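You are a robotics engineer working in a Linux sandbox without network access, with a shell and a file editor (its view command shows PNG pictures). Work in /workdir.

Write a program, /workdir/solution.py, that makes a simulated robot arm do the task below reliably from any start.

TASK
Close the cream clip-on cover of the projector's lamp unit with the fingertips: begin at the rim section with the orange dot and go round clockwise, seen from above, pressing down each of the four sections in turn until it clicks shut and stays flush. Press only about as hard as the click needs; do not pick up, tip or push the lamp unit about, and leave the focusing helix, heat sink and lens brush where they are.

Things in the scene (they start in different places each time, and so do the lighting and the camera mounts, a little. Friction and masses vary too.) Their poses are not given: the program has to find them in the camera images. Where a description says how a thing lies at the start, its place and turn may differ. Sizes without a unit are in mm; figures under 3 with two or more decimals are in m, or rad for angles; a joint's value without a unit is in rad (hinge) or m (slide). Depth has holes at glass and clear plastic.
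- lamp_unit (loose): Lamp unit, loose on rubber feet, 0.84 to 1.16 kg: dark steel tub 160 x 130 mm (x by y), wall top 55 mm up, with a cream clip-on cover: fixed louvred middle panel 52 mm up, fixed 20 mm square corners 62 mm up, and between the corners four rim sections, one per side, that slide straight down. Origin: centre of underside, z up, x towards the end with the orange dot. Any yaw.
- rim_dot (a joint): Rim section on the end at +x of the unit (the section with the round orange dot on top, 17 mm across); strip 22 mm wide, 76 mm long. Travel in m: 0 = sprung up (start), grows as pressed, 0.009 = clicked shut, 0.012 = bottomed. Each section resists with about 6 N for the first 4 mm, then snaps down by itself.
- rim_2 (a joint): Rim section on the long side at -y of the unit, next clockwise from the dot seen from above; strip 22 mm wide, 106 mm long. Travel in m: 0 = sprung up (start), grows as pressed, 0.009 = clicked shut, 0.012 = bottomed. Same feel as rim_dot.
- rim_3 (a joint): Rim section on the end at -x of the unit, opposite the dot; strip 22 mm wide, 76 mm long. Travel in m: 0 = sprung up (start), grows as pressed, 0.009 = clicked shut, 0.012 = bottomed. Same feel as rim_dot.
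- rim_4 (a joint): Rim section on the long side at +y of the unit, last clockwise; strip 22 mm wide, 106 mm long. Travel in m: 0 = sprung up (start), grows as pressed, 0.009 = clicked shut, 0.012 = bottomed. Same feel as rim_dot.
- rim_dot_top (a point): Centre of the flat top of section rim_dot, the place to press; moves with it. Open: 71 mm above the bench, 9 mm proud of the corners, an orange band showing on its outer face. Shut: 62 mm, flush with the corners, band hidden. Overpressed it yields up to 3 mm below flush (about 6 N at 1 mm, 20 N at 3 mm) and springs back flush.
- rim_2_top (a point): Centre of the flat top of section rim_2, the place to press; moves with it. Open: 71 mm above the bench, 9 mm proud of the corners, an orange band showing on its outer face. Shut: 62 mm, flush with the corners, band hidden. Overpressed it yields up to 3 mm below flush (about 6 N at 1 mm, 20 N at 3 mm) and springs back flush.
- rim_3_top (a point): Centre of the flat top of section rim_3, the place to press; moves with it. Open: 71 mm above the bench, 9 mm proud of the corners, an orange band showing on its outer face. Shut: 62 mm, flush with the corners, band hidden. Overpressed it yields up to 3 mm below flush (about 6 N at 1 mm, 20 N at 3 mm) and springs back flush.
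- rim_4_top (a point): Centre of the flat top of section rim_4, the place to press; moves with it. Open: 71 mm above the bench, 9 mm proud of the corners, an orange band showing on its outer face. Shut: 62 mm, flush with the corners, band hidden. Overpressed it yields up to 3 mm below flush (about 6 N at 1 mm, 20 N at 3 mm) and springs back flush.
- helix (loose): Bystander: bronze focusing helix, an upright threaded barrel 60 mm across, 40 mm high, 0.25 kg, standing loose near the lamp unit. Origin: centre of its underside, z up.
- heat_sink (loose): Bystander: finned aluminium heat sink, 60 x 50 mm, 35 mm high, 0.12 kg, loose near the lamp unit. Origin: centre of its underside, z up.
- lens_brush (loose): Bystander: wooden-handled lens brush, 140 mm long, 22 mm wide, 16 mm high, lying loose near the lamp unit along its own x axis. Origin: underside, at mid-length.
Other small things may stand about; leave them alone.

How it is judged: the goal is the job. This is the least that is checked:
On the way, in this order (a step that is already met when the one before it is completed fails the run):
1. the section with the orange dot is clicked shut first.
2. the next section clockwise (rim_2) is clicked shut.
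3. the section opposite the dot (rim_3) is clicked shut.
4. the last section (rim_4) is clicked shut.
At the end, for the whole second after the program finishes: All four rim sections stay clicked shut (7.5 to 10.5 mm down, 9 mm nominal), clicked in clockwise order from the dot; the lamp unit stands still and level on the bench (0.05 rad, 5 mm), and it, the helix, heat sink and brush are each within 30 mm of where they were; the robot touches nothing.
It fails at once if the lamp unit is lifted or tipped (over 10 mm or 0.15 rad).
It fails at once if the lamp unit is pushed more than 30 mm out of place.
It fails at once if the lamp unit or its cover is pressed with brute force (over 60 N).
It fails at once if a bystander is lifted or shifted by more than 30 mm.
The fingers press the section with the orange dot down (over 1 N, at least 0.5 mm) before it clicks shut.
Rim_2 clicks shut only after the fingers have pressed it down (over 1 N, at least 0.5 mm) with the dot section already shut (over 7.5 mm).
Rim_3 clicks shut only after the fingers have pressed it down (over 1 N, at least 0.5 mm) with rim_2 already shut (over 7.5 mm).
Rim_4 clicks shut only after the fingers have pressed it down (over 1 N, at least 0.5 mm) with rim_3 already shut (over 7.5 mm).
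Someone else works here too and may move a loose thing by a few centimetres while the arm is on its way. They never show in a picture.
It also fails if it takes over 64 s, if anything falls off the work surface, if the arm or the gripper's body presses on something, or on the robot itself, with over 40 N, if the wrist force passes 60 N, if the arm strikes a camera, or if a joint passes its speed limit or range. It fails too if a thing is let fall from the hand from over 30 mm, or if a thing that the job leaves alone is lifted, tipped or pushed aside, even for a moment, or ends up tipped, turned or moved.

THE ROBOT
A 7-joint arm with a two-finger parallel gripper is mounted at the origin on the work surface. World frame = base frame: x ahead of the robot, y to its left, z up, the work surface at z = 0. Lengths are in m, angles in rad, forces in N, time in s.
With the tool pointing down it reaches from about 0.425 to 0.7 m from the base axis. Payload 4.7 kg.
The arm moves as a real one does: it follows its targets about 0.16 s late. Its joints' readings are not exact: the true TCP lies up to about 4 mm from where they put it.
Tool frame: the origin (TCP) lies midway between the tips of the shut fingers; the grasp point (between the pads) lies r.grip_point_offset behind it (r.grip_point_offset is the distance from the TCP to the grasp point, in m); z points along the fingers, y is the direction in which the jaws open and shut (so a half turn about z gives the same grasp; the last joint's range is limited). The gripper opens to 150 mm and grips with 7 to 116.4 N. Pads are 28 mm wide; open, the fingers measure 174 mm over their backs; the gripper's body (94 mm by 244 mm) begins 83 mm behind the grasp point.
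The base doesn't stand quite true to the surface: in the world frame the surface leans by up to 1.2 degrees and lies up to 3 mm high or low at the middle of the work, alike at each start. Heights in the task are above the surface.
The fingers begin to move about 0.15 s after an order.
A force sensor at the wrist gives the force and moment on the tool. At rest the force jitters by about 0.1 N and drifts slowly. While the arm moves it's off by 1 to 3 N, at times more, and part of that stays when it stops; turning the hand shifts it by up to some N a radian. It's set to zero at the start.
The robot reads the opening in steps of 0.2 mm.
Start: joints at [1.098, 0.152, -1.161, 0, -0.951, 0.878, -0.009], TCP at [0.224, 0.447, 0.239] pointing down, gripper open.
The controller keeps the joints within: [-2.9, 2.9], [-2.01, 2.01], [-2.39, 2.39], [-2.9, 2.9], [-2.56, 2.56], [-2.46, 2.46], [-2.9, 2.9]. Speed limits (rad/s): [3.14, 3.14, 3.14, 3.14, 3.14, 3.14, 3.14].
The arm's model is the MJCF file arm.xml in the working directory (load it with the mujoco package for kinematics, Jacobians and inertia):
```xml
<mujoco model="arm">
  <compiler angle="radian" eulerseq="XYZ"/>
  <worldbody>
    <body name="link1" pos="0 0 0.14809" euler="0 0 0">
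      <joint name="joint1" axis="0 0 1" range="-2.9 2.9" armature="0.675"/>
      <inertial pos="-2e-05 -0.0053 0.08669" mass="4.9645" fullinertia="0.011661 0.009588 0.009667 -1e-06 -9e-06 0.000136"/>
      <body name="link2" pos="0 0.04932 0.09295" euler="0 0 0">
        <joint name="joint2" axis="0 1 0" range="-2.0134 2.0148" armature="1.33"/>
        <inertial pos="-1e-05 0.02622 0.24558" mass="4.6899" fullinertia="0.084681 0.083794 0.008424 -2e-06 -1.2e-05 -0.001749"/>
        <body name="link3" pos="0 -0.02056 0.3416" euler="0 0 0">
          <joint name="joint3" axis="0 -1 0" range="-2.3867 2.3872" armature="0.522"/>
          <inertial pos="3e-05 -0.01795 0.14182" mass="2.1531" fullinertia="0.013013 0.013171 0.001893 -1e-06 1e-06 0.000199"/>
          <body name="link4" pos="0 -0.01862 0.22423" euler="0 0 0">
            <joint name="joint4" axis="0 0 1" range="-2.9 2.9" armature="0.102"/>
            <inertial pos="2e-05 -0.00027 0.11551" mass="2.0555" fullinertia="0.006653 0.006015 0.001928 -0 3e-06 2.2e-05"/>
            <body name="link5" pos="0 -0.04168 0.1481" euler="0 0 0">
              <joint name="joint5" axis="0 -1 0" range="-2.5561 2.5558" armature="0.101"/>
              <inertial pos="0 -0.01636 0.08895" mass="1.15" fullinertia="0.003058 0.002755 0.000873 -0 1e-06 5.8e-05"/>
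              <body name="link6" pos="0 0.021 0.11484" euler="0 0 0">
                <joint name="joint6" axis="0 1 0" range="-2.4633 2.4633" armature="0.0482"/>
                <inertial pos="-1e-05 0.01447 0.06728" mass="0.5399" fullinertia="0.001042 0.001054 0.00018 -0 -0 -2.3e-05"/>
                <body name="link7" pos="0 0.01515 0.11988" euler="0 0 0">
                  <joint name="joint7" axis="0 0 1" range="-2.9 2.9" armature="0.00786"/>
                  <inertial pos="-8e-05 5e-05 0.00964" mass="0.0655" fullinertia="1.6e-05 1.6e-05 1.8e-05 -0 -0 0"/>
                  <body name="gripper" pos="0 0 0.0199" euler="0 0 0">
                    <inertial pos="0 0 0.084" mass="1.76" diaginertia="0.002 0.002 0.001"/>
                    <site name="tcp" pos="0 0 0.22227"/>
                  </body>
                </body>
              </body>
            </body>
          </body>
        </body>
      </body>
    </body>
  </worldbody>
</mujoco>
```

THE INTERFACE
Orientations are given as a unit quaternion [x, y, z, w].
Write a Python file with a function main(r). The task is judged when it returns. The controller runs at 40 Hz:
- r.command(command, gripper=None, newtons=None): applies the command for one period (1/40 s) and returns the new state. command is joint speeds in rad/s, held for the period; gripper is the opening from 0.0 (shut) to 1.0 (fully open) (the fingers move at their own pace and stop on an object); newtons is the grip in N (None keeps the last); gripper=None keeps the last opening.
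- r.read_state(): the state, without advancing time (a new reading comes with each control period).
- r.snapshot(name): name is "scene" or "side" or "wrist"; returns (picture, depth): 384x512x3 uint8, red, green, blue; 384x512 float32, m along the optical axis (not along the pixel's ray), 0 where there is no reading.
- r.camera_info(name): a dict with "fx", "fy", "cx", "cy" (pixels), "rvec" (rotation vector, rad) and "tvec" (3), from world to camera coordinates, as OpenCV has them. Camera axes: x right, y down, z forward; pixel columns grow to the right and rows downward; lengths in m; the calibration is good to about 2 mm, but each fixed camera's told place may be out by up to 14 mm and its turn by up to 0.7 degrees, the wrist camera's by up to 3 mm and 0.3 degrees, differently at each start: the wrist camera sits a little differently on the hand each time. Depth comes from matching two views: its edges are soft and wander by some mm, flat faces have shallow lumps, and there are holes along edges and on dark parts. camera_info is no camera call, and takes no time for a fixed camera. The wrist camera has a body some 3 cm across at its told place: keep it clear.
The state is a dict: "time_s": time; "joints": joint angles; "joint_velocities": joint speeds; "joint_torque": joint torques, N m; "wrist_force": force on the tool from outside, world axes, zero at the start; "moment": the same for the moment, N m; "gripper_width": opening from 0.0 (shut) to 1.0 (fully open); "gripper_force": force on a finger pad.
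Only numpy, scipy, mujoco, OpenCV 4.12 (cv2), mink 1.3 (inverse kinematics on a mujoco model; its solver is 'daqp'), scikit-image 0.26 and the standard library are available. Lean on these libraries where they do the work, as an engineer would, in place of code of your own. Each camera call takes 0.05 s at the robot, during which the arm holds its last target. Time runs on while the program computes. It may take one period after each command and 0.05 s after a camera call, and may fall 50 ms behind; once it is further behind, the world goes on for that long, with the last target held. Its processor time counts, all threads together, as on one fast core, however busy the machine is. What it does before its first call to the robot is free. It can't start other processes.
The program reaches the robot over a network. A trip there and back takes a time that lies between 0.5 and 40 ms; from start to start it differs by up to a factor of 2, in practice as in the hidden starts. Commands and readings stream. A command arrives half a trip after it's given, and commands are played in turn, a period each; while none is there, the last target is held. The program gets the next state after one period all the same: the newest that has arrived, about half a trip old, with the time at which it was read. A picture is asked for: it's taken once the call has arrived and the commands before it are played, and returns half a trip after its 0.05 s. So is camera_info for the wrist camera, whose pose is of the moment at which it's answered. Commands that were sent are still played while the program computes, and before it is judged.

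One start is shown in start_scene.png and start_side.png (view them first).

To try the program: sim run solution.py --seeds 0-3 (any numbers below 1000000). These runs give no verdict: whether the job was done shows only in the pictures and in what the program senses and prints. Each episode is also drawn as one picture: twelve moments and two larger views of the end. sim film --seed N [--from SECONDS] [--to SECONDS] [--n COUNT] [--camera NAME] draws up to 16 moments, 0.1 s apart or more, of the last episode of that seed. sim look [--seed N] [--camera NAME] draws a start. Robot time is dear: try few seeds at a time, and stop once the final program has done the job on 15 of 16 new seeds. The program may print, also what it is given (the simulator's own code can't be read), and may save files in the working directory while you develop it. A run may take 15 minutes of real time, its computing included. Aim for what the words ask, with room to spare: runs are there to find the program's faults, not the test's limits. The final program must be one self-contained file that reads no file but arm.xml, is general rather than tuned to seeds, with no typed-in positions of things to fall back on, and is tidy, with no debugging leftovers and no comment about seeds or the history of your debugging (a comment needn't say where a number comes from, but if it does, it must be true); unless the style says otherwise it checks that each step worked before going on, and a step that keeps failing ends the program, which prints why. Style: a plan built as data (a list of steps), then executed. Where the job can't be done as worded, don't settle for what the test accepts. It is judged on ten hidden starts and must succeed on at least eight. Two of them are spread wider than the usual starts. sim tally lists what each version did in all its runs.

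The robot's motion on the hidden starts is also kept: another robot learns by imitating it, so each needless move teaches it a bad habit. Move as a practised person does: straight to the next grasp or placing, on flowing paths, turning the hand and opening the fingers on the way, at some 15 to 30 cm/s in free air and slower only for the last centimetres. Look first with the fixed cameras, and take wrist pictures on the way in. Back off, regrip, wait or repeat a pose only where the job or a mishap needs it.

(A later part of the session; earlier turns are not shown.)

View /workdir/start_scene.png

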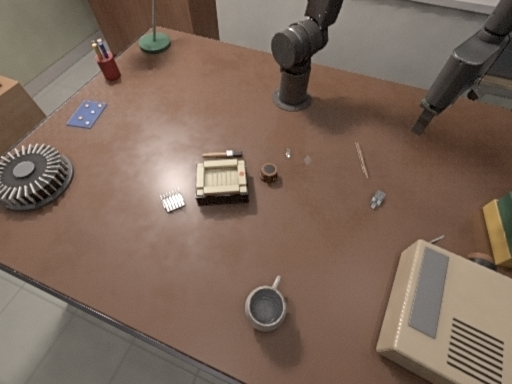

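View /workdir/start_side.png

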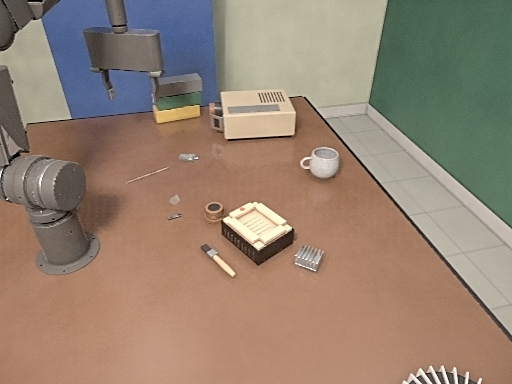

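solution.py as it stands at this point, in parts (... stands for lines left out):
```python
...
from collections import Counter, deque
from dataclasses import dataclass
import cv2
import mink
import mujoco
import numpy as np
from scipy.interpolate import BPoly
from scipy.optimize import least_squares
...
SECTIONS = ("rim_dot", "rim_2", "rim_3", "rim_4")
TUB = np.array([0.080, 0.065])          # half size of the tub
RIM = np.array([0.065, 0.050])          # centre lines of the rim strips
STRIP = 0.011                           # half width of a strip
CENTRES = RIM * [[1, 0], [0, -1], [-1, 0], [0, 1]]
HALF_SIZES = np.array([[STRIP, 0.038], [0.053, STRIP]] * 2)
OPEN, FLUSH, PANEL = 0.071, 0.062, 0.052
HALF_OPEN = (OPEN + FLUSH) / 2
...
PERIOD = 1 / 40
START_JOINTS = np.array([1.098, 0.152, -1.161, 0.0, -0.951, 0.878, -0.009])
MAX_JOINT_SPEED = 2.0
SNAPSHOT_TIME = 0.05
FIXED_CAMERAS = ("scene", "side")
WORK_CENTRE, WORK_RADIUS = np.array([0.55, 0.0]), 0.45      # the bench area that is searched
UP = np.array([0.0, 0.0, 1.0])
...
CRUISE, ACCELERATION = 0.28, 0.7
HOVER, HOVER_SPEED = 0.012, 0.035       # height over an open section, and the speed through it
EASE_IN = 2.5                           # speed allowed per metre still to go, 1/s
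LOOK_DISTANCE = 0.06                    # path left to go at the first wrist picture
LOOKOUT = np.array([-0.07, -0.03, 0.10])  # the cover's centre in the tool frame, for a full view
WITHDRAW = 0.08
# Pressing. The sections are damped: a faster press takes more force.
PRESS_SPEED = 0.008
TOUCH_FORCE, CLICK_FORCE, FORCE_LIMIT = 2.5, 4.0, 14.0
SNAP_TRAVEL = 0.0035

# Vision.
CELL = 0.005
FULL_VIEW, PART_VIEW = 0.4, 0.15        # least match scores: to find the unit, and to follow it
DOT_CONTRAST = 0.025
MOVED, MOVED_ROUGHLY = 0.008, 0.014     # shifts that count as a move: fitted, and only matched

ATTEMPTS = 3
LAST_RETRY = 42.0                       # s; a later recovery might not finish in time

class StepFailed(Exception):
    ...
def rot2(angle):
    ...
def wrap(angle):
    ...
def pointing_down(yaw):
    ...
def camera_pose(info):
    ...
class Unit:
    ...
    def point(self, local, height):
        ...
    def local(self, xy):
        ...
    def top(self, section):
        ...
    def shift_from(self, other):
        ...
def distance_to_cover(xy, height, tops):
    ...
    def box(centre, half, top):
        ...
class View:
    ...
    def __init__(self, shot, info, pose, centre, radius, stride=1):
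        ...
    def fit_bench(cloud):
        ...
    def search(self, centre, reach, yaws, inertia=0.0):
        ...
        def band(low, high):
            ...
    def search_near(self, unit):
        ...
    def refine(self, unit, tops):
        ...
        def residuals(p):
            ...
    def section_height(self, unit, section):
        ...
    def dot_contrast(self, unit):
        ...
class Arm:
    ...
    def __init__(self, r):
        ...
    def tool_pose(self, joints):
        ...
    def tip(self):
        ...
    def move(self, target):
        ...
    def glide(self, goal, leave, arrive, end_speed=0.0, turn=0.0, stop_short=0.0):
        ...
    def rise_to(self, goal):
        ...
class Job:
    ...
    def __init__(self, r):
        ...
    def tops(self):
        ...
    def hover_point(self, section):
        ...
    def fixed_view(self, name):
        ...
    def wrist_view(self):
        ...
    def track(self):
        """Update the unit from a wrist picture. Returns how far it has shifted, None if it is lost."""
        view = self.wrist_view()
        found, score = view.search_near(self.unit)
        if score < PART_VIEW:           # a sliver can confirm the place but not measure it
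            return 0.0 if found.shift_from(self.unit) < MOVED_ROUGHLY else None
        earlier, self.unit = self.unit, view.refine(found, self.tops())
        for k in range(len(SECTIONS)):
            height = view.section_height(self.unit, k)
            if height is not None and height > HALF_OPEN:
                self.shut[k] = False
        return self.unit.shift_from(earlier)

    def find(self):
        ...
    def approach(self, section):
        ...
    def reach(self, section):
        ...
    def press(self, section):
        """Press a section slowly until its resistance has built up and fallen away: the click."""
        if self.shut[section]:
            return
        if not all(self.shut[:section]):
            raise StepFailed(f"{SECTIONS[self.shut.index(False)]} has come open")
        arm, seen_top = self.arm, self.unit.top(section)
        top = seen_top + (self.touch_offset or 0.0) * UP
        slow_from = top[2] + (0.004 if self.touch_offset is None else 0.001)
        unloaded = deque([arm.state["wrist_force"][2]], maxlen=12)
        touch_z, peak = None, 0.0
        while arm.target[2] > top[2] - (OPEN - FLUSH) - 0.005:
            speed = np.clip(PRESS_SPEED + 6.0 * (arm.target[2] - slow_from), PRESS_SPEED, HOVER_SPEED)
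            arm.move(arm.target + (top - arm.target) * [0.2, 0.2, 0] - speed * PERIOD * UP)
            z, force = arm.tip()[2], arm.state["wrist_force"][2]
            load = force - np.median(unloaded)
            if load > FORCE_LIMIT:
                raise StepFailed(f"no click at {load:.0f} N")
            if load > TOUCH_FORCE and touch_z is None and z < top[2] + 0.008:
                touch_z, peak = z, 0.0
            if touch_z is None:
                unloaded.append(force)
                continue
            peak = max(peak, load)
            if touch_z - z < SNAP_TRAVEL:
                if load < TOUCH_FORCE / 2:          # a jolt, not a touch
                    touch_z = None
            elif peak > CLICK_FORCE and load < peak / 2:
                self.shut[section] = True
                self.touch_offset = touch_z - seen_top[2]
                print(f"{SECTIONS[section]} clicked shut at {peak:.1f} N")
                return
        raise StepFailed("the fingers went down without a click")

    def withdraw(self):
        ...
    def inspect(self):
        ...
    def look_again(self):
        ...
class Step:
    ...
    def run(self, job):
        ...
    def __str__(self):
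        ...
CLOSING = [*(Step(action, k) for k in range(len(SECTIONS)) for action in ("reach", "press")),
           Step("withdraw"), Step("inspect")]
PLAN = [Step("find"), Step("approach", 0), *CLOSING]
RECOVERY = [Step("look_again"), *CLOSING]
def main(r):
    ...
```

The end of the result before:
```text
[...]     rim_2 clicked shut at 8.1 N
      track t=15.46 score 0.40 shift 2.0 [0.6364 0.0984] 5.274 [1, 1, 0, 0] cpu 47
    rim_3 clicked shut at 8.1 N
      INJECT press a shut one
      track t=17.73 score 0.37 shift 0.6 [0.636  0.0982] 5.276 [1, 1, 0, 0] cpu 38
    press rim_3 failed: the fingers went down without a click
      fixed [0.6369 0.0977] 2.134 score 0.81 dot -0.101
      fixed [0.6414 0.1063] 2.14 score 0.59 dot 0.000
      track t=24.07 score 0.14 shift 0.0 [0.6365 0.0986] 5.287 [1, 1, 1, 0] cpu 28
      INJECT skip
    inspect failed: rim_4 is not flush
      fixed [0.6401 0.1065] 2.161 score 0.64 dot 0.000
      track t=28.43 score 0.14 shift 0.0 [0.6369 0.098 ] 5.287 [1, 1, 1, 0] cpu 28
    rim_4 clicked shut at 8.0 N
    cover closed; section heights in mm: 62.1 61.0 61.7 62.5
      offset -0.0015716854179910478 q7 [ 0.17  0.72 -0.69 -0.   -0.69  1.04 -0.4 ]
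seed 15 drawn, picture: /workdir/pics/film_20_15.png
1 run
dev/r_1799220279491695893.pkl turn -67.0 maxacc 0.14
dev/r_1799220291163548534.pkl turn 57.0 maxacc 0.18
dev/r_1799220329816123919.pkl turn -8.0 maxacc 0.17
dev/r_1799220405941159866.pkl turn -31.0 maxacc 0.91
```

```bash
cd /workdir; cat > dev/t5.py <<'E'
import pickle,glob,sys
sys.path.insert(0,'.')
from solution import *
rng=np.random.default_rng(0)
class Fake:
    def read_state(s): return dict(joints=START_JOINTS,time_s=0)
A=Arm(Fake());out=[]
for f in sorted(glob.glob('dev/r_*.pkl')):
    d=pickle.load(open(f,'rb'));tcp,tool=A.tool_pose(d['S'][0]['a']['joints']);Rc,pc=camera_pose(d['infos']['wrist']);mt=tool.T@Rc,tool.T@(pc-tcp)
    V=View(d['S'][0]['shot'],d['infos']['scene'],camera_pose(d['infos']['scene']),WORK_CENTRE,.55);u0,_=V.search(WORK_CENTRE,WORK_RADIUS,np.linspace(0,np.pi,18,endpoint=False))
    Vs=[]
    for s in d['S']:
        if s['n']!='wrist':continue
        a,b=s['a'],s['b'];sh=1-.05/(b['time_s']-a['time_s']);tcp,tool=A.tool_pose(a['joints']+sh*(b['joints']-a['joints']))
        for cut in (384,215,185):
            z=s['shot'][1].copy();z[cut:]=0
            Vs.append(View((s['shot'][0],z),d['infos']['wrist'],(tool@mt[0],tcp+tool@mt[1]),u0.xy,.3,3))
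    V=max(Vs[3::3],key=lambda V:V.search_near(u0)[1]);u0=V.refine(V.search_near(u0)[0],[.066]*4)
    for V in Vs:
        for i in range(3):
            an=rng.uniform(0,6.3);p=Unit(u0.xy+rng.uniform(.02,.06)*np.array([np.cos(an),np.sin(an)]),u0.yaw+rng.uniform(-.35,.35),u0.bench) if i else u0
            g,s2=V.search_near(p)
            out.append((i>0,s2,V.refine(g,[.066]*4).shift_from(u0) if s2>.02 else 1,g.shift_from(p)))
o=np.array(out)
for mv in (0,1):
  for lo,hi in ((-1,.02),(.02,.05),(.05,.08),(.08,.11),(.11,.15),(.15,.2),(.2,.3),(.3,1)):
    k=(o[:,0]==mv)&(o[:,1]>=lo)&(o[:,1]<hi)
    if k.any():print(mv,lo,hi,k.sum(),(np.percentile(o[k,2],[50,90,100])*1e3).round(1),'confirm',(o[k,3]<MOVED_ROUGHLY).mean().round(2))
E
OMP_NUM_THREADS=1 python dev/t5.py
```

```text
0 -1 0.02 28 [1000. 1000. 1000.] confirm 1.0
0 0.02 0.05 3 [2.2 3.6 3.9] confirm 1.0
0 0.05 0.08 16 [2.4 3.7 4.9] confirm 1.0
0 0.08 0.11 9 [2.2 4.4 4.8] confirm 1.0
0 0.11 0.15 18 [2.4 3.3 3.5] confirm 1.0
0 0.15 0.2 19 [2.6 3.8 4.5] confirm 1.0
0 0.2 0.3 44 [2.2 3.2 3.7] confirm 1.0
0 0.3 1 157 [1.1 2.8 3.6] confirm 1.0
1 -1 0.02 64 [1000. 1000. 1000.] confirm 0.58
1 0.02 0.05 23 [ 2.7 10.9 15.6] confirm 0.0
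1 0.05 0.08 25 [ 2.6  7.1 14.6] confirm 0.04
1 0.08 0.11 25 [2.3 3.2 3.3] confirm 0.04
1 0.11 0.15 37 [2.6 4.  6.1] confirm 0.0
1 0.15 0.2 33 [2.6 3.7 4.3] confirm 0.0
1 0.2 0.3 81 [2.1 3.2 3.7] confirm 0.0
1 0.3 1 300 [1.2 2.8 3.6] confirm 0.0
```

```bash
cd /workdir; cat > dev/ed2.py <<'E'
s=open('solution.py').read()
def rep(a,b):
    global s
    assert s.count(a)==1,a
    s=s.replace(a,b)
rep("FULL_VIEW, PART_VIEW = 0.4, 0.15        # least match scores: to find the unit, and to follow it","FULL_VIEW, PART_VIEW, SLIVER = 0.4, 0.15, 0.08  # least match scores: to find, measure, follow")
rep('''        if score < PART_VIEW:           # a sliver can confirm the place but not measure it
            return 0.0 if found.shift_from(self.unit) < MOVED_ROUGHLY else None
''','''        if score < PART_VIEW and found.shift_from(self.unit) < MOVED_ROUGHLY:
            return 0.0                  # so small a part confirms the place but cannot improve on it
        if score < SLIVER:
            return None
''')
rep("(0.004 if self.touch_offset is None else 0.001)","(0.004 if self.touch_offset is None else 0.001)")
open('solution.py','w').write(s)
E
python dev/ed2.py; sed -n '1,62p;255,460p' solution.py; sim run solution.py --seeds 100-107
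```

```text
"""Close the lamp unit's clip-on cover, clockwise from the orange dot, with the shut fingertips.

The fixed cameras find the unit and its dot, the wrist camera follows the unit on the way in,
and each press ends as soon as the wrist force shows that the section has snapped.
Lengths are in m, angles in rad, forces in N.
"""
from collections import Counter, deque
from dataclasses import dataclass

import cv2
import mink
import mujoco
import numpy as np
from scipy.interpolate import BPoly
from scipy.optimize import least_squares

cv2.setNumThreads(1)

# The lamp unit, in its own frame.
SECTIONS = ("rim_dot", "rim_2", "rim_3", "rim_4")
TUB = np.array([0.080, 0.065])          # half size of the tub
RIM = np.array([0.065, 0.050])          # centre lines of the rim strips
STRIP = 0.011                           # half width of a strip
CENTRES = RIM * [[1, 0], [0, -1], [-1, 0], [0, 1]]
HALF_SIZES = np.array([[STRIP, 0.038], [0.053, STRIP]] * 2)
OPEN, FLUSH, PANEL = 0.071, 0.062, 0.052
HALF_OPEN = (OPEN + FLUSH) / 2

# The robot.
PERIOD = 1 / 40
START_JOINTS = np.array([1.098, 0.152, -1.161, 0.0, -0.951, 0.878, -0.009])
MAX_JOINT_SPEED = 2.0
SNAPSHOT_TIME = 0.05
FIXED_CAMERAS = ("scene", "side")
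WORK_CENTRE, WORK_RADIUS = np.array([0.55, 0.0]), 0.45      # the bench area that is searched
UP = np.array([0.0, 0.0, 1.0])

# Motion.
CRUISE, ACCELERATION = 0.28, 0.7
HOVER, HOVER_SPEED = 0.012, 0.035       # height over an open section, and the speed through it
EASE_IN = 2.5                           # speed allowed per metre still to go, 1/s
LOOK_DISTANCE = 0.06                    # path left to go at the first wrist picture
LOOKOUT = np.array([-0.07, -0.03, 0.10])  # the cover's centre in the tool frame, for a full view
WITHDRAW = 0.08

# Pressing. The sections are damped: a faster press takes more force.
PRESS_SPEED = 0.008
TOUCH_FORCE, CLICK_FORCE, FORCE_LIMIT = 2.5, 4.0, 14.0
SNAP_TRAVEL = 0.0035

# Vision.
CELL = 0.005
FULL_VIEW, PART_VIEW, SLIVER = 0.4, 0.15, 0.08  # least match scores: to find, measure, follow
DOT_CONTRAST = 0.025
MOVED, MOVED_ROUGHLY = 0.008, 0.014     # shifts that count as a move: fitted, and only matched

ATTEMPTS = 3
LAST_RETRY = 42.0                       # s; a later recovery might not finish in time


class StepFailed(Exception):
    """A step did not do what it should; the message says why."""
        site = self.data.site("tcp")
        return site.xpos.copy(), site.xmat.reshape(3, 3).copy()

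    def tip(self):
        return self.tool_pose(self.state["joints"])[0]

    def move(self, target):
        """Take the target to a new place in one period, with the fingers shut."""
        self.velocity = (target - self.target) / PERIOD
        self.target = target
        self.tool_task.set_target(mink.SE3.from_rotation_and_translation(
            mink.SO3.from_matrix(pointing_down(self.yaw)), target))
        speeds = mink.solve_ik(self.held, [self.tool_task, self.posture_task], PERIOD, "daqp",
                               damping=1e-6, limits=self.limits)
        self.held.integrate_inplace(speeds, PERIOD)
        self.state = self.r.command(speeds, gripper=0.0)

    def glide(self, goal, leave, arrive, end_speed=0.0, turn=0.0, stop_short=0.0):
        """Follow a Bezier curve whose handles are leave and arrive, turning the hand on the way.

        With stop_short, return while still under way, that far along the curve before the goal.
        """
        curve = BPoly(np.array([self.target, self.target + leave, goal - arrive, goal])[:, None], [0, 1])
        u = np.linspace(0, 1, 201)
        path = np.r_[0, np.cumsum(np.linalg.norm(np.diff(curve(u), axis=0), axis=1) + 1e-9)]
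        d1, d2 = curve(u, 1), curve(u, 2)
        radius = (np.linalg.norm(d1, axis=1) ** 3 + 1e-12) / (np.linalg.norm(np.cross(d1, d2), axis=1) + 1e-12)
        fastest = np.minimum(CRUISE, HOVER_SPEED + EASE_IN * (path[-1] - path))
        squares = np.clip(ACCELERATION * radius, HOVER_SPEED ** 2, fastest ** 2)
        squares[0], squares[-1] = self.velocity @ self.velocity, end_speed ** 2
        ramp = 2 * ACCELERATION * path
        speed = np.sqrt(np.minimum(np.minimum.accumulate(squares - ramp) + ramp,
                                   np.minimum.accumulate((squares + ramp)[::-1])[::-1] - ramp).clip(1e-8))
        times = np.r_[0, np.cumsum(2 * np.diff(path) / (speed[1:] + speed[:-1]))]
        duration = np.interp(max(path[-1] - stop_short, path[-1] / 2), path, times)
        periods = int(np.ceil(duration / PERIOD))
        start_yaw = self.yaw
        for share in np.arange(1, periods + 1) / periods:
            self.yaw = start_yaw + turn * share ** 2 * (3 - 2 * share)
            self.move(curve(np.interp(share * duration, times, u)))

    def rise_to(self, goal):
        """Lift off straight up, come to rest at the goal and let the arm catch up."""
        handle = UP * (goal[2] - self.target[2]) / 2
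        self.velocity = np.zeros(3)
        self.glide(goal, handle, handle / 2)
        for _ in range(6):
            self.move(goal)


# ---------------------------------------------------------------- the job

class Job:
    """The steps of the plan, and what they have found out so far."""

    def __init__(self, r):
        self.r = r
        self.arm = Arm(r)
        self.infos = {name: r.camera_info(name) for name in (*FIXED_CAMERAS, "wrist")}
        tcp, tool = self.arm.tool_pose(r.read_state()["joints"])
        rotation, position = camera_pose(self.infos["wrist"])
        self.mount = tool.T @ rotation, tool.T @ (position - tcp)
        self.unit = None
        self.shut = [False] * len(SECTIONS)
        self.touch_offset = None        # height at which the fingers touch, less the height seen

    def tops(self):
        return np.where(self.shut, FLUSH, OPEN)

    def hover_point(self, section):
        return self.unit.top(section) + HOVER * UP

    def fixed_view(self, name):
        info = self.infos[name]
        return View(self.r.snapshot(name), info, camera_pose(info), WORK_CENTRE, WORK_RADIUS + 0.1)

    def wrist_view(self):
        """A wrist picture, placed by the joints of the moment at which it was taken."""
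        before = self.r.read_state()
        shot = self.r.snapshot("wrist")
        after = self.r.read_state()
        share = 1 - SNAPSHOT_TIME / max(after["time_s"] - before["time_s"], SNAPSHOT_TIME)
        tcp, tool = self.arm.tool_pose(before["joints"] + share * (after["joints"] - before["joints"]))
        pose = tool @ self.mount[0], tcp + tool @ self.mount[1]
        return View(shot, self.infos["wrist"], pose, self.unit.xy, 0.3, stride=3)

    def track(self):
        """Update the unit from a wrist picture. Returns how far it has shifted, None if it is lost."""
        view = self.wrist_view()
        found, score = view.search_near(self.unit)
        if score < PART_VIEW and found.shift_from(self.unit) < MOVED_ROUGHLY:
            return 0.0                  # so small a part confirms the place but cannot improve on it
        if score < SLIVER:
            return None
        earlier, self.unit = self.unit, view.refine(found, self.tops())
        for k in range(len(SECTIONS)):
            height = view.section_height(self.unit, k)
            if height is not None and height > HALF_OPEN:
                self.shut[k] = False
        return self.unit.shift_from(earlier)

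    def find(self):
        """Locate the unit, and the end with the dot, in the fixed cameras."""
        views = [self.fixed_view(name) for name in FIXED_CAMERAS]
        for view in views:
            rough, score = view.search(WORK_CENTRE, WORK_RADIUS, np.linspace(0, np.pi, 18, endpoint=False))
            if score >= FULL_VIEW:
                break
        else:
            raise StepFailed("no fixed camera shows the lamp unit")
        units, contrast = [], 0.0
        for view in views:
            found, score = view.search_near(rough)
            if score >= FULL_VIEW:
                units.append(view.refine(found, self.tops()))
                contrast += view.dot_contrast(units[-1])
        if not units:
            raise StepFailed("the lamp unit's outline is not clear")
        yaw = np.mean([unit.yaw for unit in units])
        if self.unit is not None:       # seen before: the fingers may be hiding the dot
            contrast = np.cos(yaw - self.unit.yaw)
        if abs(contrast) < DOT_CONTRAST:
            raise StepFailed("cannot tell which end has the orange dot")
        self.unit = Unit(np.mean([unit.xy for unit in units], 0), yaw + np.pi * (contrast < 0),
                         np.mean([unit.bench for unit in units], 0))

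    def approach(self, section):
        """Sweep towards a section, squaring the hand to the unit, and take a first wrist picture."""
        arm, goal = self.arm, self.hover_point(section)
        # Of the four square turns, the half turn would hide the unit behind the gripper's body.
        swing = wrap(np.arctan2(goal[1], goal[0]) - np.arctan2(arm.target[1], arm.target[0]))
        easiest = arm.yaw + swing / 2
        turn = swing / 2 + min((wrap(self.unit.yaw + k * np.pi / 2 - easiest) for k in (-1, 0, 1)), key=abs)
        arm.glide(goal, (goal - arm.target) * [0.5, 0.5, 0], -0.13 * UP, HOVER_SPEED, turn, LOOK_DISTANCE)
        self.track()

    def reach(self, section):
        """Come down over a section, and make sure on arriving that the unit is still there."""
        if self.shut[section]:
            return
        arm = self.arm
        for _ in range(ATTEMPTS):
            goal = self.hover_point(section)
            distance = np.linalg.norm(goal - arm.target)
            speed = np.linalg.norm(arm.velocity)
            if speed > 2 * HOVER_SPEED:             # under way: carry on along the curve
                leave = arm.velocity / speed * distance / 3
            elif arm.target[2] < goal[2] - 0.005:   # on the cover: hop off it
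                leave, arm.velocity = UP * (goal[2] - arm.target[2] + 0.016), np.zeros(3)
            else:
                leave = (goal - arm.target) * [1 / 3, 1 / 3, 0]
            drop = max((arm.target[2] - goal[2]) / 2, min(distance / 4, 0.016))
            arm.glide(goal, leave, -drop * UP, HOVER_SPEED)
            shift = self.track()
            if shift is None:
                raise StepFailed("the wrist camera has lost the lamp unit")
            if shift < MOVED:
                return
        raise StepFailed("the lamp unit keeps moving")

    def press(self, section):
        """Press a section slowly until its resistance has built up and fallen away: the click."""
        if self.shut[section]:
            return
        if not all(self.shut[:section]):
            raise StepFailed(f"{SECTIONS[self.shut.index(False)]} has come open")
        arm, seen_top = self.arm, self.unit.top(section)
        top = seen_top + (self.touch_offset or 0.0) * UP
        slow_from = top[2] + (0.004 if self.touch_offset is None else 0.001)
        unloaded = deque([arm.state["wrist_force"][2]], maxlen=12)
        touch_z, peak = None, 0.0
        while arm.target[2] > top[2] - (OPEN - FLUSH) - 0.005:
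            speed = np.clip(PRESS_SPEED + 6.0 * (arm.target[2] - slow_from), PRESS_SPEED, HOVER_SPEED)
            arm.move(arm.target + (top - arm.target) * [0.2, 0.2, 0] - speed * PERIOD * UP)
            z, force = arm.tip()[2], arm.state["wrist_force"][2]
            load = force - np.median(unloaded)
            if load > FORCE_LIMIT:
                raise StepFailed(f"no click at {load:.0f} N")
            if load > TOUCH_FORCE and touch_z is None and z < top[2] + 0.008:
                touch_z, peak = z, 0.0
            if touch_z is None:
                unloaded.append(force)
                continue
            peak = max(peak, load)
            if touch_z - z < SNAP_TRAVEL:
                if load < TOUCH_FORCE / 2:          # a jolt, not a touch
                    touch_z = None
            elif peak > CLICK_FORCE and load < peak / 2:
                self.shut[section] = True
                self.touch_offset = touch_z - seen_top[2]
                print(f"{SECTIONS[section]} clicked shut at {peak:.1f} N")
                return
        raise StepFailed("the fingers went down without a click")

    def withdraw(self):
        """Lift the fingers clear of the cover, unless they are already."""
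        clear = self.unit.point(np.zeros(2), FLUSH)[2] + WITHDRAW
        if self.arm.target[2] < clear - 0.01:
            self.arm.rise_to(np.r_[self.arm.target[:2], clear])

    def inspect(self):
        """Check that all sections lie flush, asking the fixed cameras about those the hand hides."""
        heights = {}
        for name in ("wrist", *FIXED_CAMERAS):
            view = self.wrist_view() if name == "wrist" else self.fixed_view(name)
            found, score = view.search_near(self.unit)
seed 100: ran (15.68 s, 0.13 s of it while the program computed)
  peaks (forces smoothed over 0.04 s; joint_speed as a share of its limit): {'wrist_N': 10.8, 'joint_speed': 0.2}
  printed:
    rim_dot clicked shut at 7.9 N
    rim_2 clicked shut at 8.1 N
    rim_3 clicked shut at 7.9 N
    rim_4 clicked shut at 7.8 N
    cover closed; section heights in mm: 62.3 62.1 62.1 61.9
seed 101: ran (15.66 s, 0.15 s of it while the program computed)
  peaks (forces smoothed over 0.04 s; joint_speed as a share of its limit): {'wrist_N': 11.34, 'joint_speed': 0.22}
  printed:
    rim_dot clicked shut at 8.7 N
    rim_2 clicked shut at 8.4 N
    rim_3 clicked shut at 8.5 N
    rim_4 clicked shut at 8.9 N
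    cover closed; section heights in mm: 61.9 61.8 61.9 62.0
seed 102: ran (15.18 s, 0.13 s of it while the program computed)
  peaks (forces smoothed over 0.04 s; joint_speed as a share of its limit): {'wrist_N': 11.37, 'joint_speed': 0.19}
  printed:
    rim_dot clicked shut at 8.0 N
    rim_2 clicked shut at 8.8 N
    rim_3 clicked shut at 7.4 N
    rim_4 clicked shut at 8.9 N
    cover closed; section heights in mm: 62.1 62.3 62.0 62.4
seed 103: ran (15.88 s, 0.14 s of it while the program computed)
  peaks (forces smoothed over 0.04 s; joint_speed as a share of its limit): {'wrist_N': 11.36, 'joint_speed': 0.22}
  printed:
    rim_dot clicked shut at 8.5 N
    rim_2 clicked shut at 8.8 N
    rim_3 clicked shut at 7.9 N
    rim_4 clicked shut at 8.9 N
    cover closed; section heights in mm: 62.1 61.9 62.2 61.9
seed 104: ran (15.2 s, 0.12 s of it while the program computed)
  peaks (forces smoothed over 0.04 s; joint_speed as a share of its limit): {'wrist_N': 11.59, 'joint_speed': 0.2}
  printed:
    rim_dot clicked shut at 8.4 N
    rim_2 clicked shut at 8.9 N
    rim_3 clicked shut at 8.6 N
    rim_4 clicked shut at 8.5 N
    cover closed; section heights in mm: 59.4 62.5 62.4 61.9
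seed 105: ran (15.67 s, 0.15 s of it while the program computed)
  peaks (forces smoothed over 0.04 s; joint_speed as a share of its limit): {'wrist_N': 11.0, 'joint_speed': 0.27}
  printed:
    rim_dot clicked shut at 8.2 N
    rim_2 clicked shut at 8.2 N
    rim_3 clicked shut at 8.1 N
    rim_4 clicked shut at 8.3 N
    cover closed; section heights in mm: 59.0 62.0 61.8 61.6
seed 106: ran (16.0 s, 0.12 s of it while the program computed)
  peaks (forces smoothed over 0.04 s; joint_speed as a share of its limit): {'wrist_N': 11.54, 'joint_speed': 0.25}
  printed:
    rim_dot clicked shut at 8.7 N
    rim_2 clicked shut at 8.6 N
    rim_3 clicked shut at 9.0 N
    rim_4 clicked shut at 9.0 N
    cover closed; section heights in mm: 62.3 62.2 62.1 61.9
seed 107: ran (16.4 s, 0.2 s of it while the program computed)
  peaks (forces smoothed over 0.04 s; joint_speed as a share of its limit): {'wrist_N': 11.14, 'joint_speed': 0.27}
  printed:
    rim_dot clicked shut at 8.2 N
    rim_2 clicked shut at 8.1 N
    rim_3 clicked shut at 8.2 N
    rim_4 clicked shut at 8.5 N
    cover closed; section heights in mm: 63.3 58.6 62.1 62.4
seed 100 drawn, picture: /workdir/pics/film_28_100.png
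seed 101 drawn, picture: /workdir/pics/film_28_101.png
seed 102 drawn, picture: /workdir/pics/film_28_102.png
seed 103 drawn, picture: /workdir/pics/film_28_103.png
seed 104 drawn, picture: /workdir/pics/film_28_104.png
seed 105 drawn, picture: /workdir/pics/film_28_105.png
seed 106 drawn, picture: /workdir/pics/film_28_106.png
seed 107 drawn, picture: /workdir/pics/film_28_107.png
8 run
```

```bash
cd /workdir; sim run solution.py --seeds 108-115; python - <<'E'
import cv2,glob,numpy as np
for name,seeds in (('a',range(100,108)),('b',range(108,116))):
    ims=[cv2.imread(sorted(glob.glob(f'pics/film_*_{s}.png'))[-1])[675:] for s in seeds]
    ims=[np.hstack([i[40:340,100:500],cv2.resize(i[130:340,760:1040],(400,300),interpolation=2)]) for i in ims]
    cv2.imwrite(f'dev/{name}.png',np.vstack([np.hstack(ims[i:i+2]) for i in range(0,8,2)]))
E
```

View /workdir/dev/a.png

View /workdir/dev/b.png

```text
seed 108: ran (15.75 s, 0.13 s of it while the program computed)
  peaks (forces smoothed over 0.04 s; joint_speed as a share of its limit): {'wrist_N': 10.85, 'joint_speed': 0.19}
  printed:
    rim_dot clicked shut at 7.8 N
    rim_2 clicked shut at 8.1 N
    rim_3 clicked shut at 7.7 N
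    rim_4 clicked shut at 8.3 N
    cover closed; section heights in mm: 60.9 62.0 61.9 61.7
seed 109: ran (15.56 s, 0.12 s of it while the program computed)
  peaks (forces smoothed over 0.04 s; joint_speed as a share of its limit): {'wrist_N': 10.88, 'joint_speed': 0.36}
  printed:
    rim_dot clicked shut at 8.0 N
    rim_2 clicked shut at 8.4 N
    rim_3 clicked shut at 8.2 N
    rim_4 clicked shut at 8.5 N
    cover closed; section heights in mm: 61.5 61.7 62.3 62.0
seed 110: ran (16.35 s, 0.14 s of it while the program computed)
  peaks (forces smoothed over 0.04 s; joint_speed as a share of its limit): {'wrist_N': 11.6, 'joint_speed': 0.17}
  printed:
    rim_dot clicked shut at 7.6 N
    rim_2 clicked shut at 8.8 N
    rim_3 clicked shut at 8.1 N
    rim_4 clicked shut at 8.6 N
    cover closed; section heights in mm: 62.0 61.7 62.0 61.9
seed 111: ran (15.69 s, 0.13 s of it while the program computed)
  peaks (forces smoothed over 0.04 s; joint_speed as a share of its limit): {'wrist_N': 11.75, 'joint_speed': 0.23}
  printed:
    rim_dot clicked shut at 8.6 N
    rim_2 clicked shut at 8.6 N
    rim_3 clicked shut at 9.1 N
    rim_4 clicked shut at 9.2 N
    cover closed; section heights in mm: 60.1 62.2 62.1 63.4
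seed 112: ran (16.32 s, 0.15 s of it while the program computed)
  peaks (forces smoothed over 0.04 s; joint_speed as a share of its limit): {'wrist_N': 10.94, 'joint_speed': 0.3}
  printed:
    rim_dot clicked shut at 7.4 N
    rim_2 clicked shut at 8.2 N
    rim_3 clicked shut at 7.9 N
    rim_4 clicked shut at 8.1 N
    cover closed; section heights in mm: 60.5 62.5 62.2 62.0
seed 113: ran (16.22 s, 0.22 s of it while the program computed)
  peaks (forces smoothed over 0.04 s; joint_speed as a share of its limit): {'wrist_N': 11.46, 'joint_speed': 0.24}
  printed:
    rim_dot clicked shut at 8.6 N
    rim_2 clicked shut at 8.6 N
    rim_3 clicked shut at 8.2 N
    rim_4 clicked shut at 7.9 N
    cover closed; section heights in mm: 61.1 62.0 62.1 62.2
seed 114: ran (16.01 s, 0.13 s of it while the program computed)
  peaks (forces smoothed over 0.04 s; joint_speed as a share of its limit): {'wrist_N': 10.84, 'joint_speed': 0.26}
  printed:
    rim_dot clicked shut at 7.7 N
    rim_2 clicked shut at 8.1 N
    rim_3 clicked shut at 7.7 N
    rim_4 clicked shut at 8.2 N
    cover closed; section heights in mm: 61.5 60.9 62.4 62.1
seed 115: ran (14.67 s, 0.13 s of it while the program computed)
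  peaks (forces smoothed over 0.04 s; joint_speed as a share of its limit): {'wrist_N': 10.83, 'joint_speed': 0.2}
  printed:
    rim_dot clicked shut at 7.7 N
    rim_2 clicked shut at 7.9 N
    rim_3 clicked shut at 8.1 N
    rim_4 clicked shut at 8.1 N
    cover closed; section heights in mm: 61.5 62.5 62.2 62.2
seed 108 drawn, picture: /workdir/pics/film_36_108.png
seed 109 drawn, picture: /workdir/pics/film_36_109.png
seed 110 drawn, picture: /workdir/pics/film_36_110.png
seed 111 drawn, picture: /workdir/pics/film_36_111.png
seed 112 drawn, picture: /workdir/pics/film_36_112.png
seed 113 drawn, picture: /workdir/pics/film_36_113.png
seed 114 drawn, picture: /workdir/pics/film_36_114.png
seed 115 drawn, picture: /workdir/pics/film_36_115.png
8 run
```

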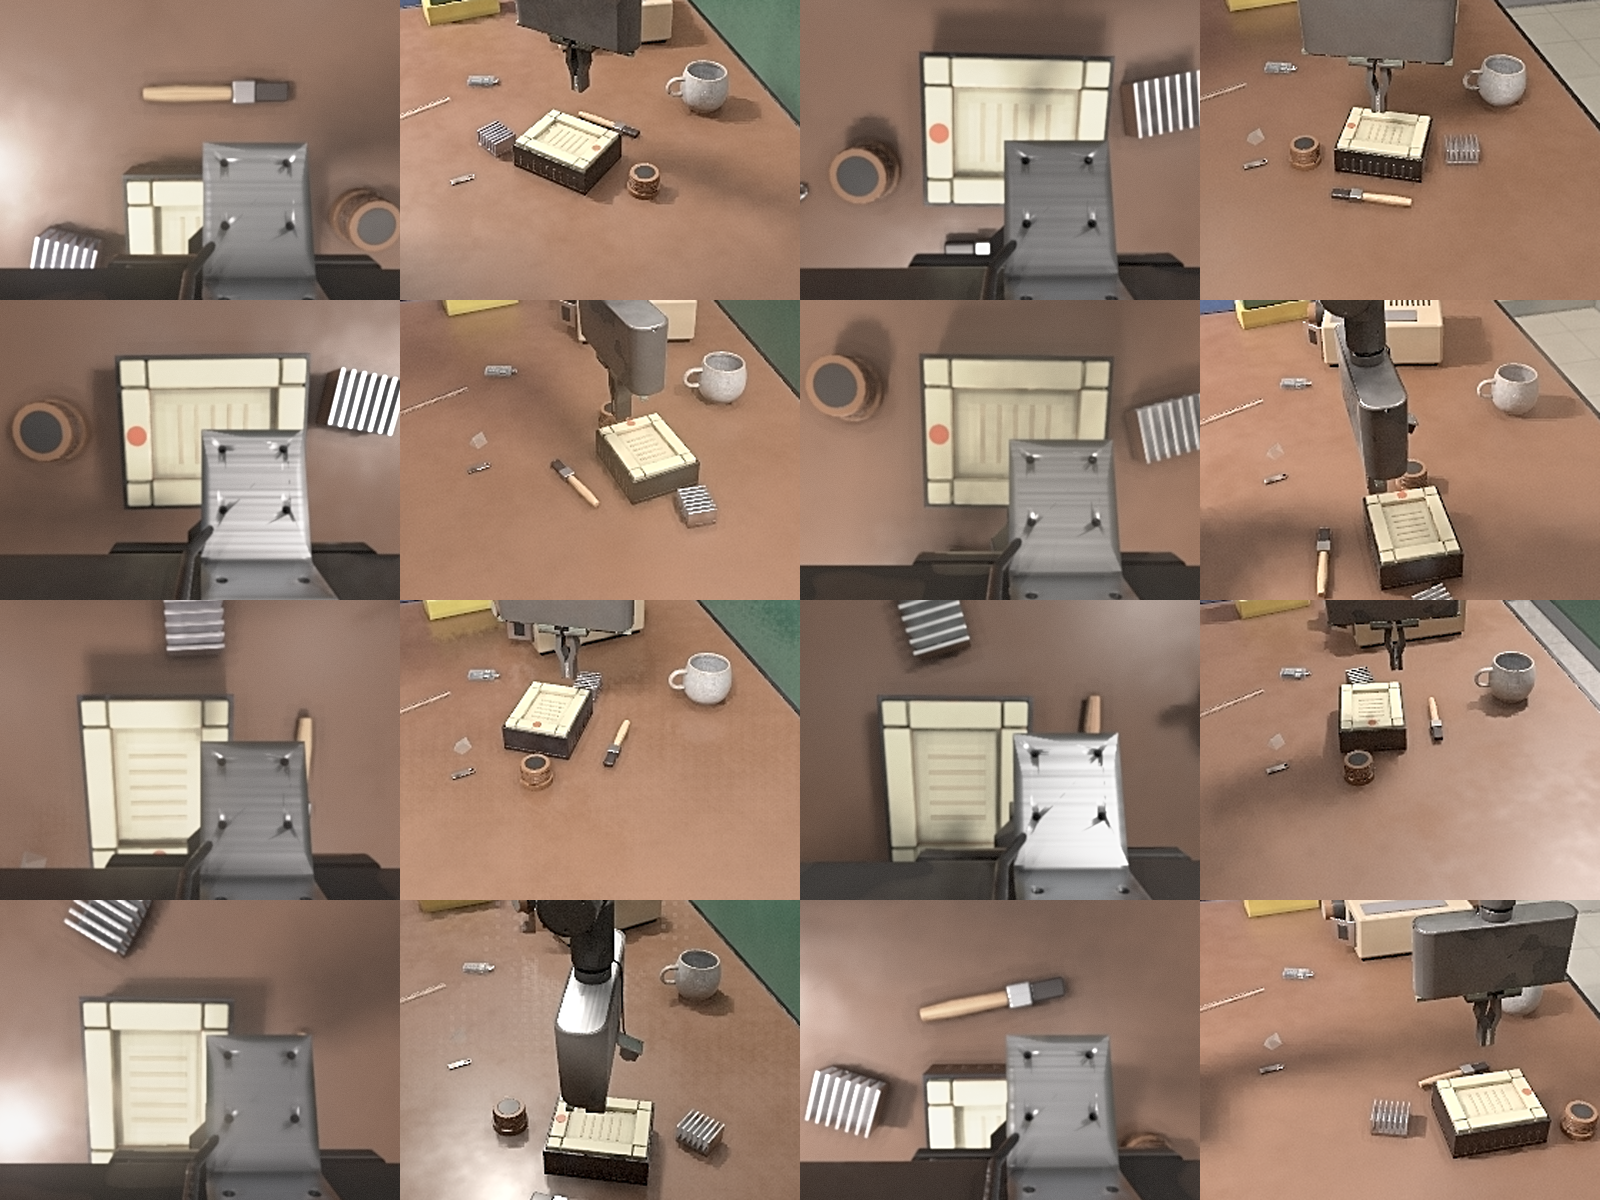

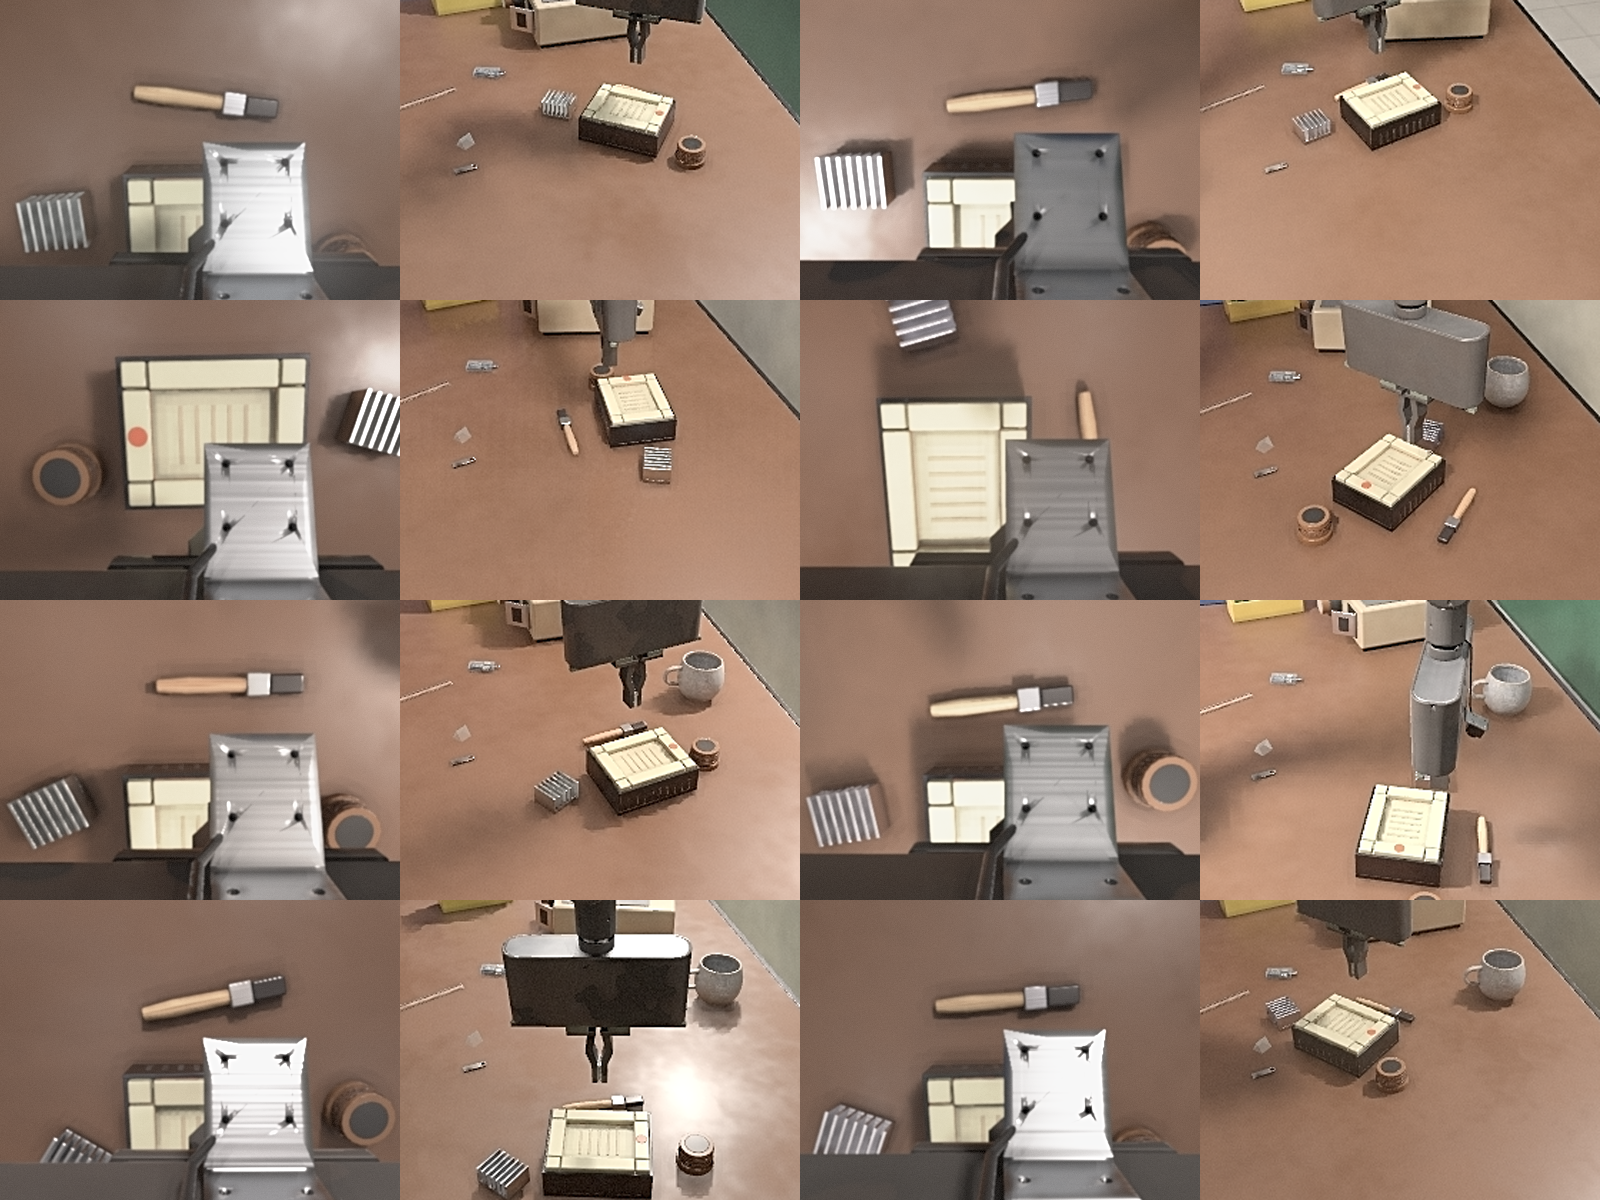

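```bash
cd /workdir; mv probe.py exp.py devsol.py devA.py devB.py devC.py dev/; rm -rf __pycache__; sim tally; ls
```

```text
version 1, probe.py: 4 runs, on seeds 0-3; peak wrist force 4 N, highest fall 0 mm, largest shift of a thing to be left alone 0 mm
version 2, exp.py: 2 runs, on seeds 4-5; peak wrist force 16 N, highest fall 0 mm, largest shift of a thing to be left alone 0 mm
version 3, devsol.py: 4 runs, on seeds 0-3; peak wrist force 12 N, highest fall 0 mm, largest shift of a thing to be left alone 0 mm
version 4, devsol.py: 6 runs, on seeds 6-11; peak wrist force 12 N, highest fall 0 mm, largest shift of a thing to be left alone 0 mm
version 5, devA.py: 2 runs, on seeds 12-13; peak wrist force 12 N, highest fall 0 mm, largest shift of a thing to be left alone 0 mm
version 6, devB.py: 1 runs, on seeds 14; peak wrist force 11 N, highest fall 0 mm, largest shift of a thing to be left alone 0 mm
version 7, devC.py: 1 runs, on seeds 15; peak wrist force 14 N, highest fall 0 mm, largest shift of a thing to be left alone 0 mm
version 8, solution.py as it stands: 16 runs, on seeds 100-115; peak wrist force 12 N, highest fall 0 mm, largest shift of a thing to be left alone 0 mm
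arm.xml
dev
pics
solution.py
start_scene.png
start_side.png
```

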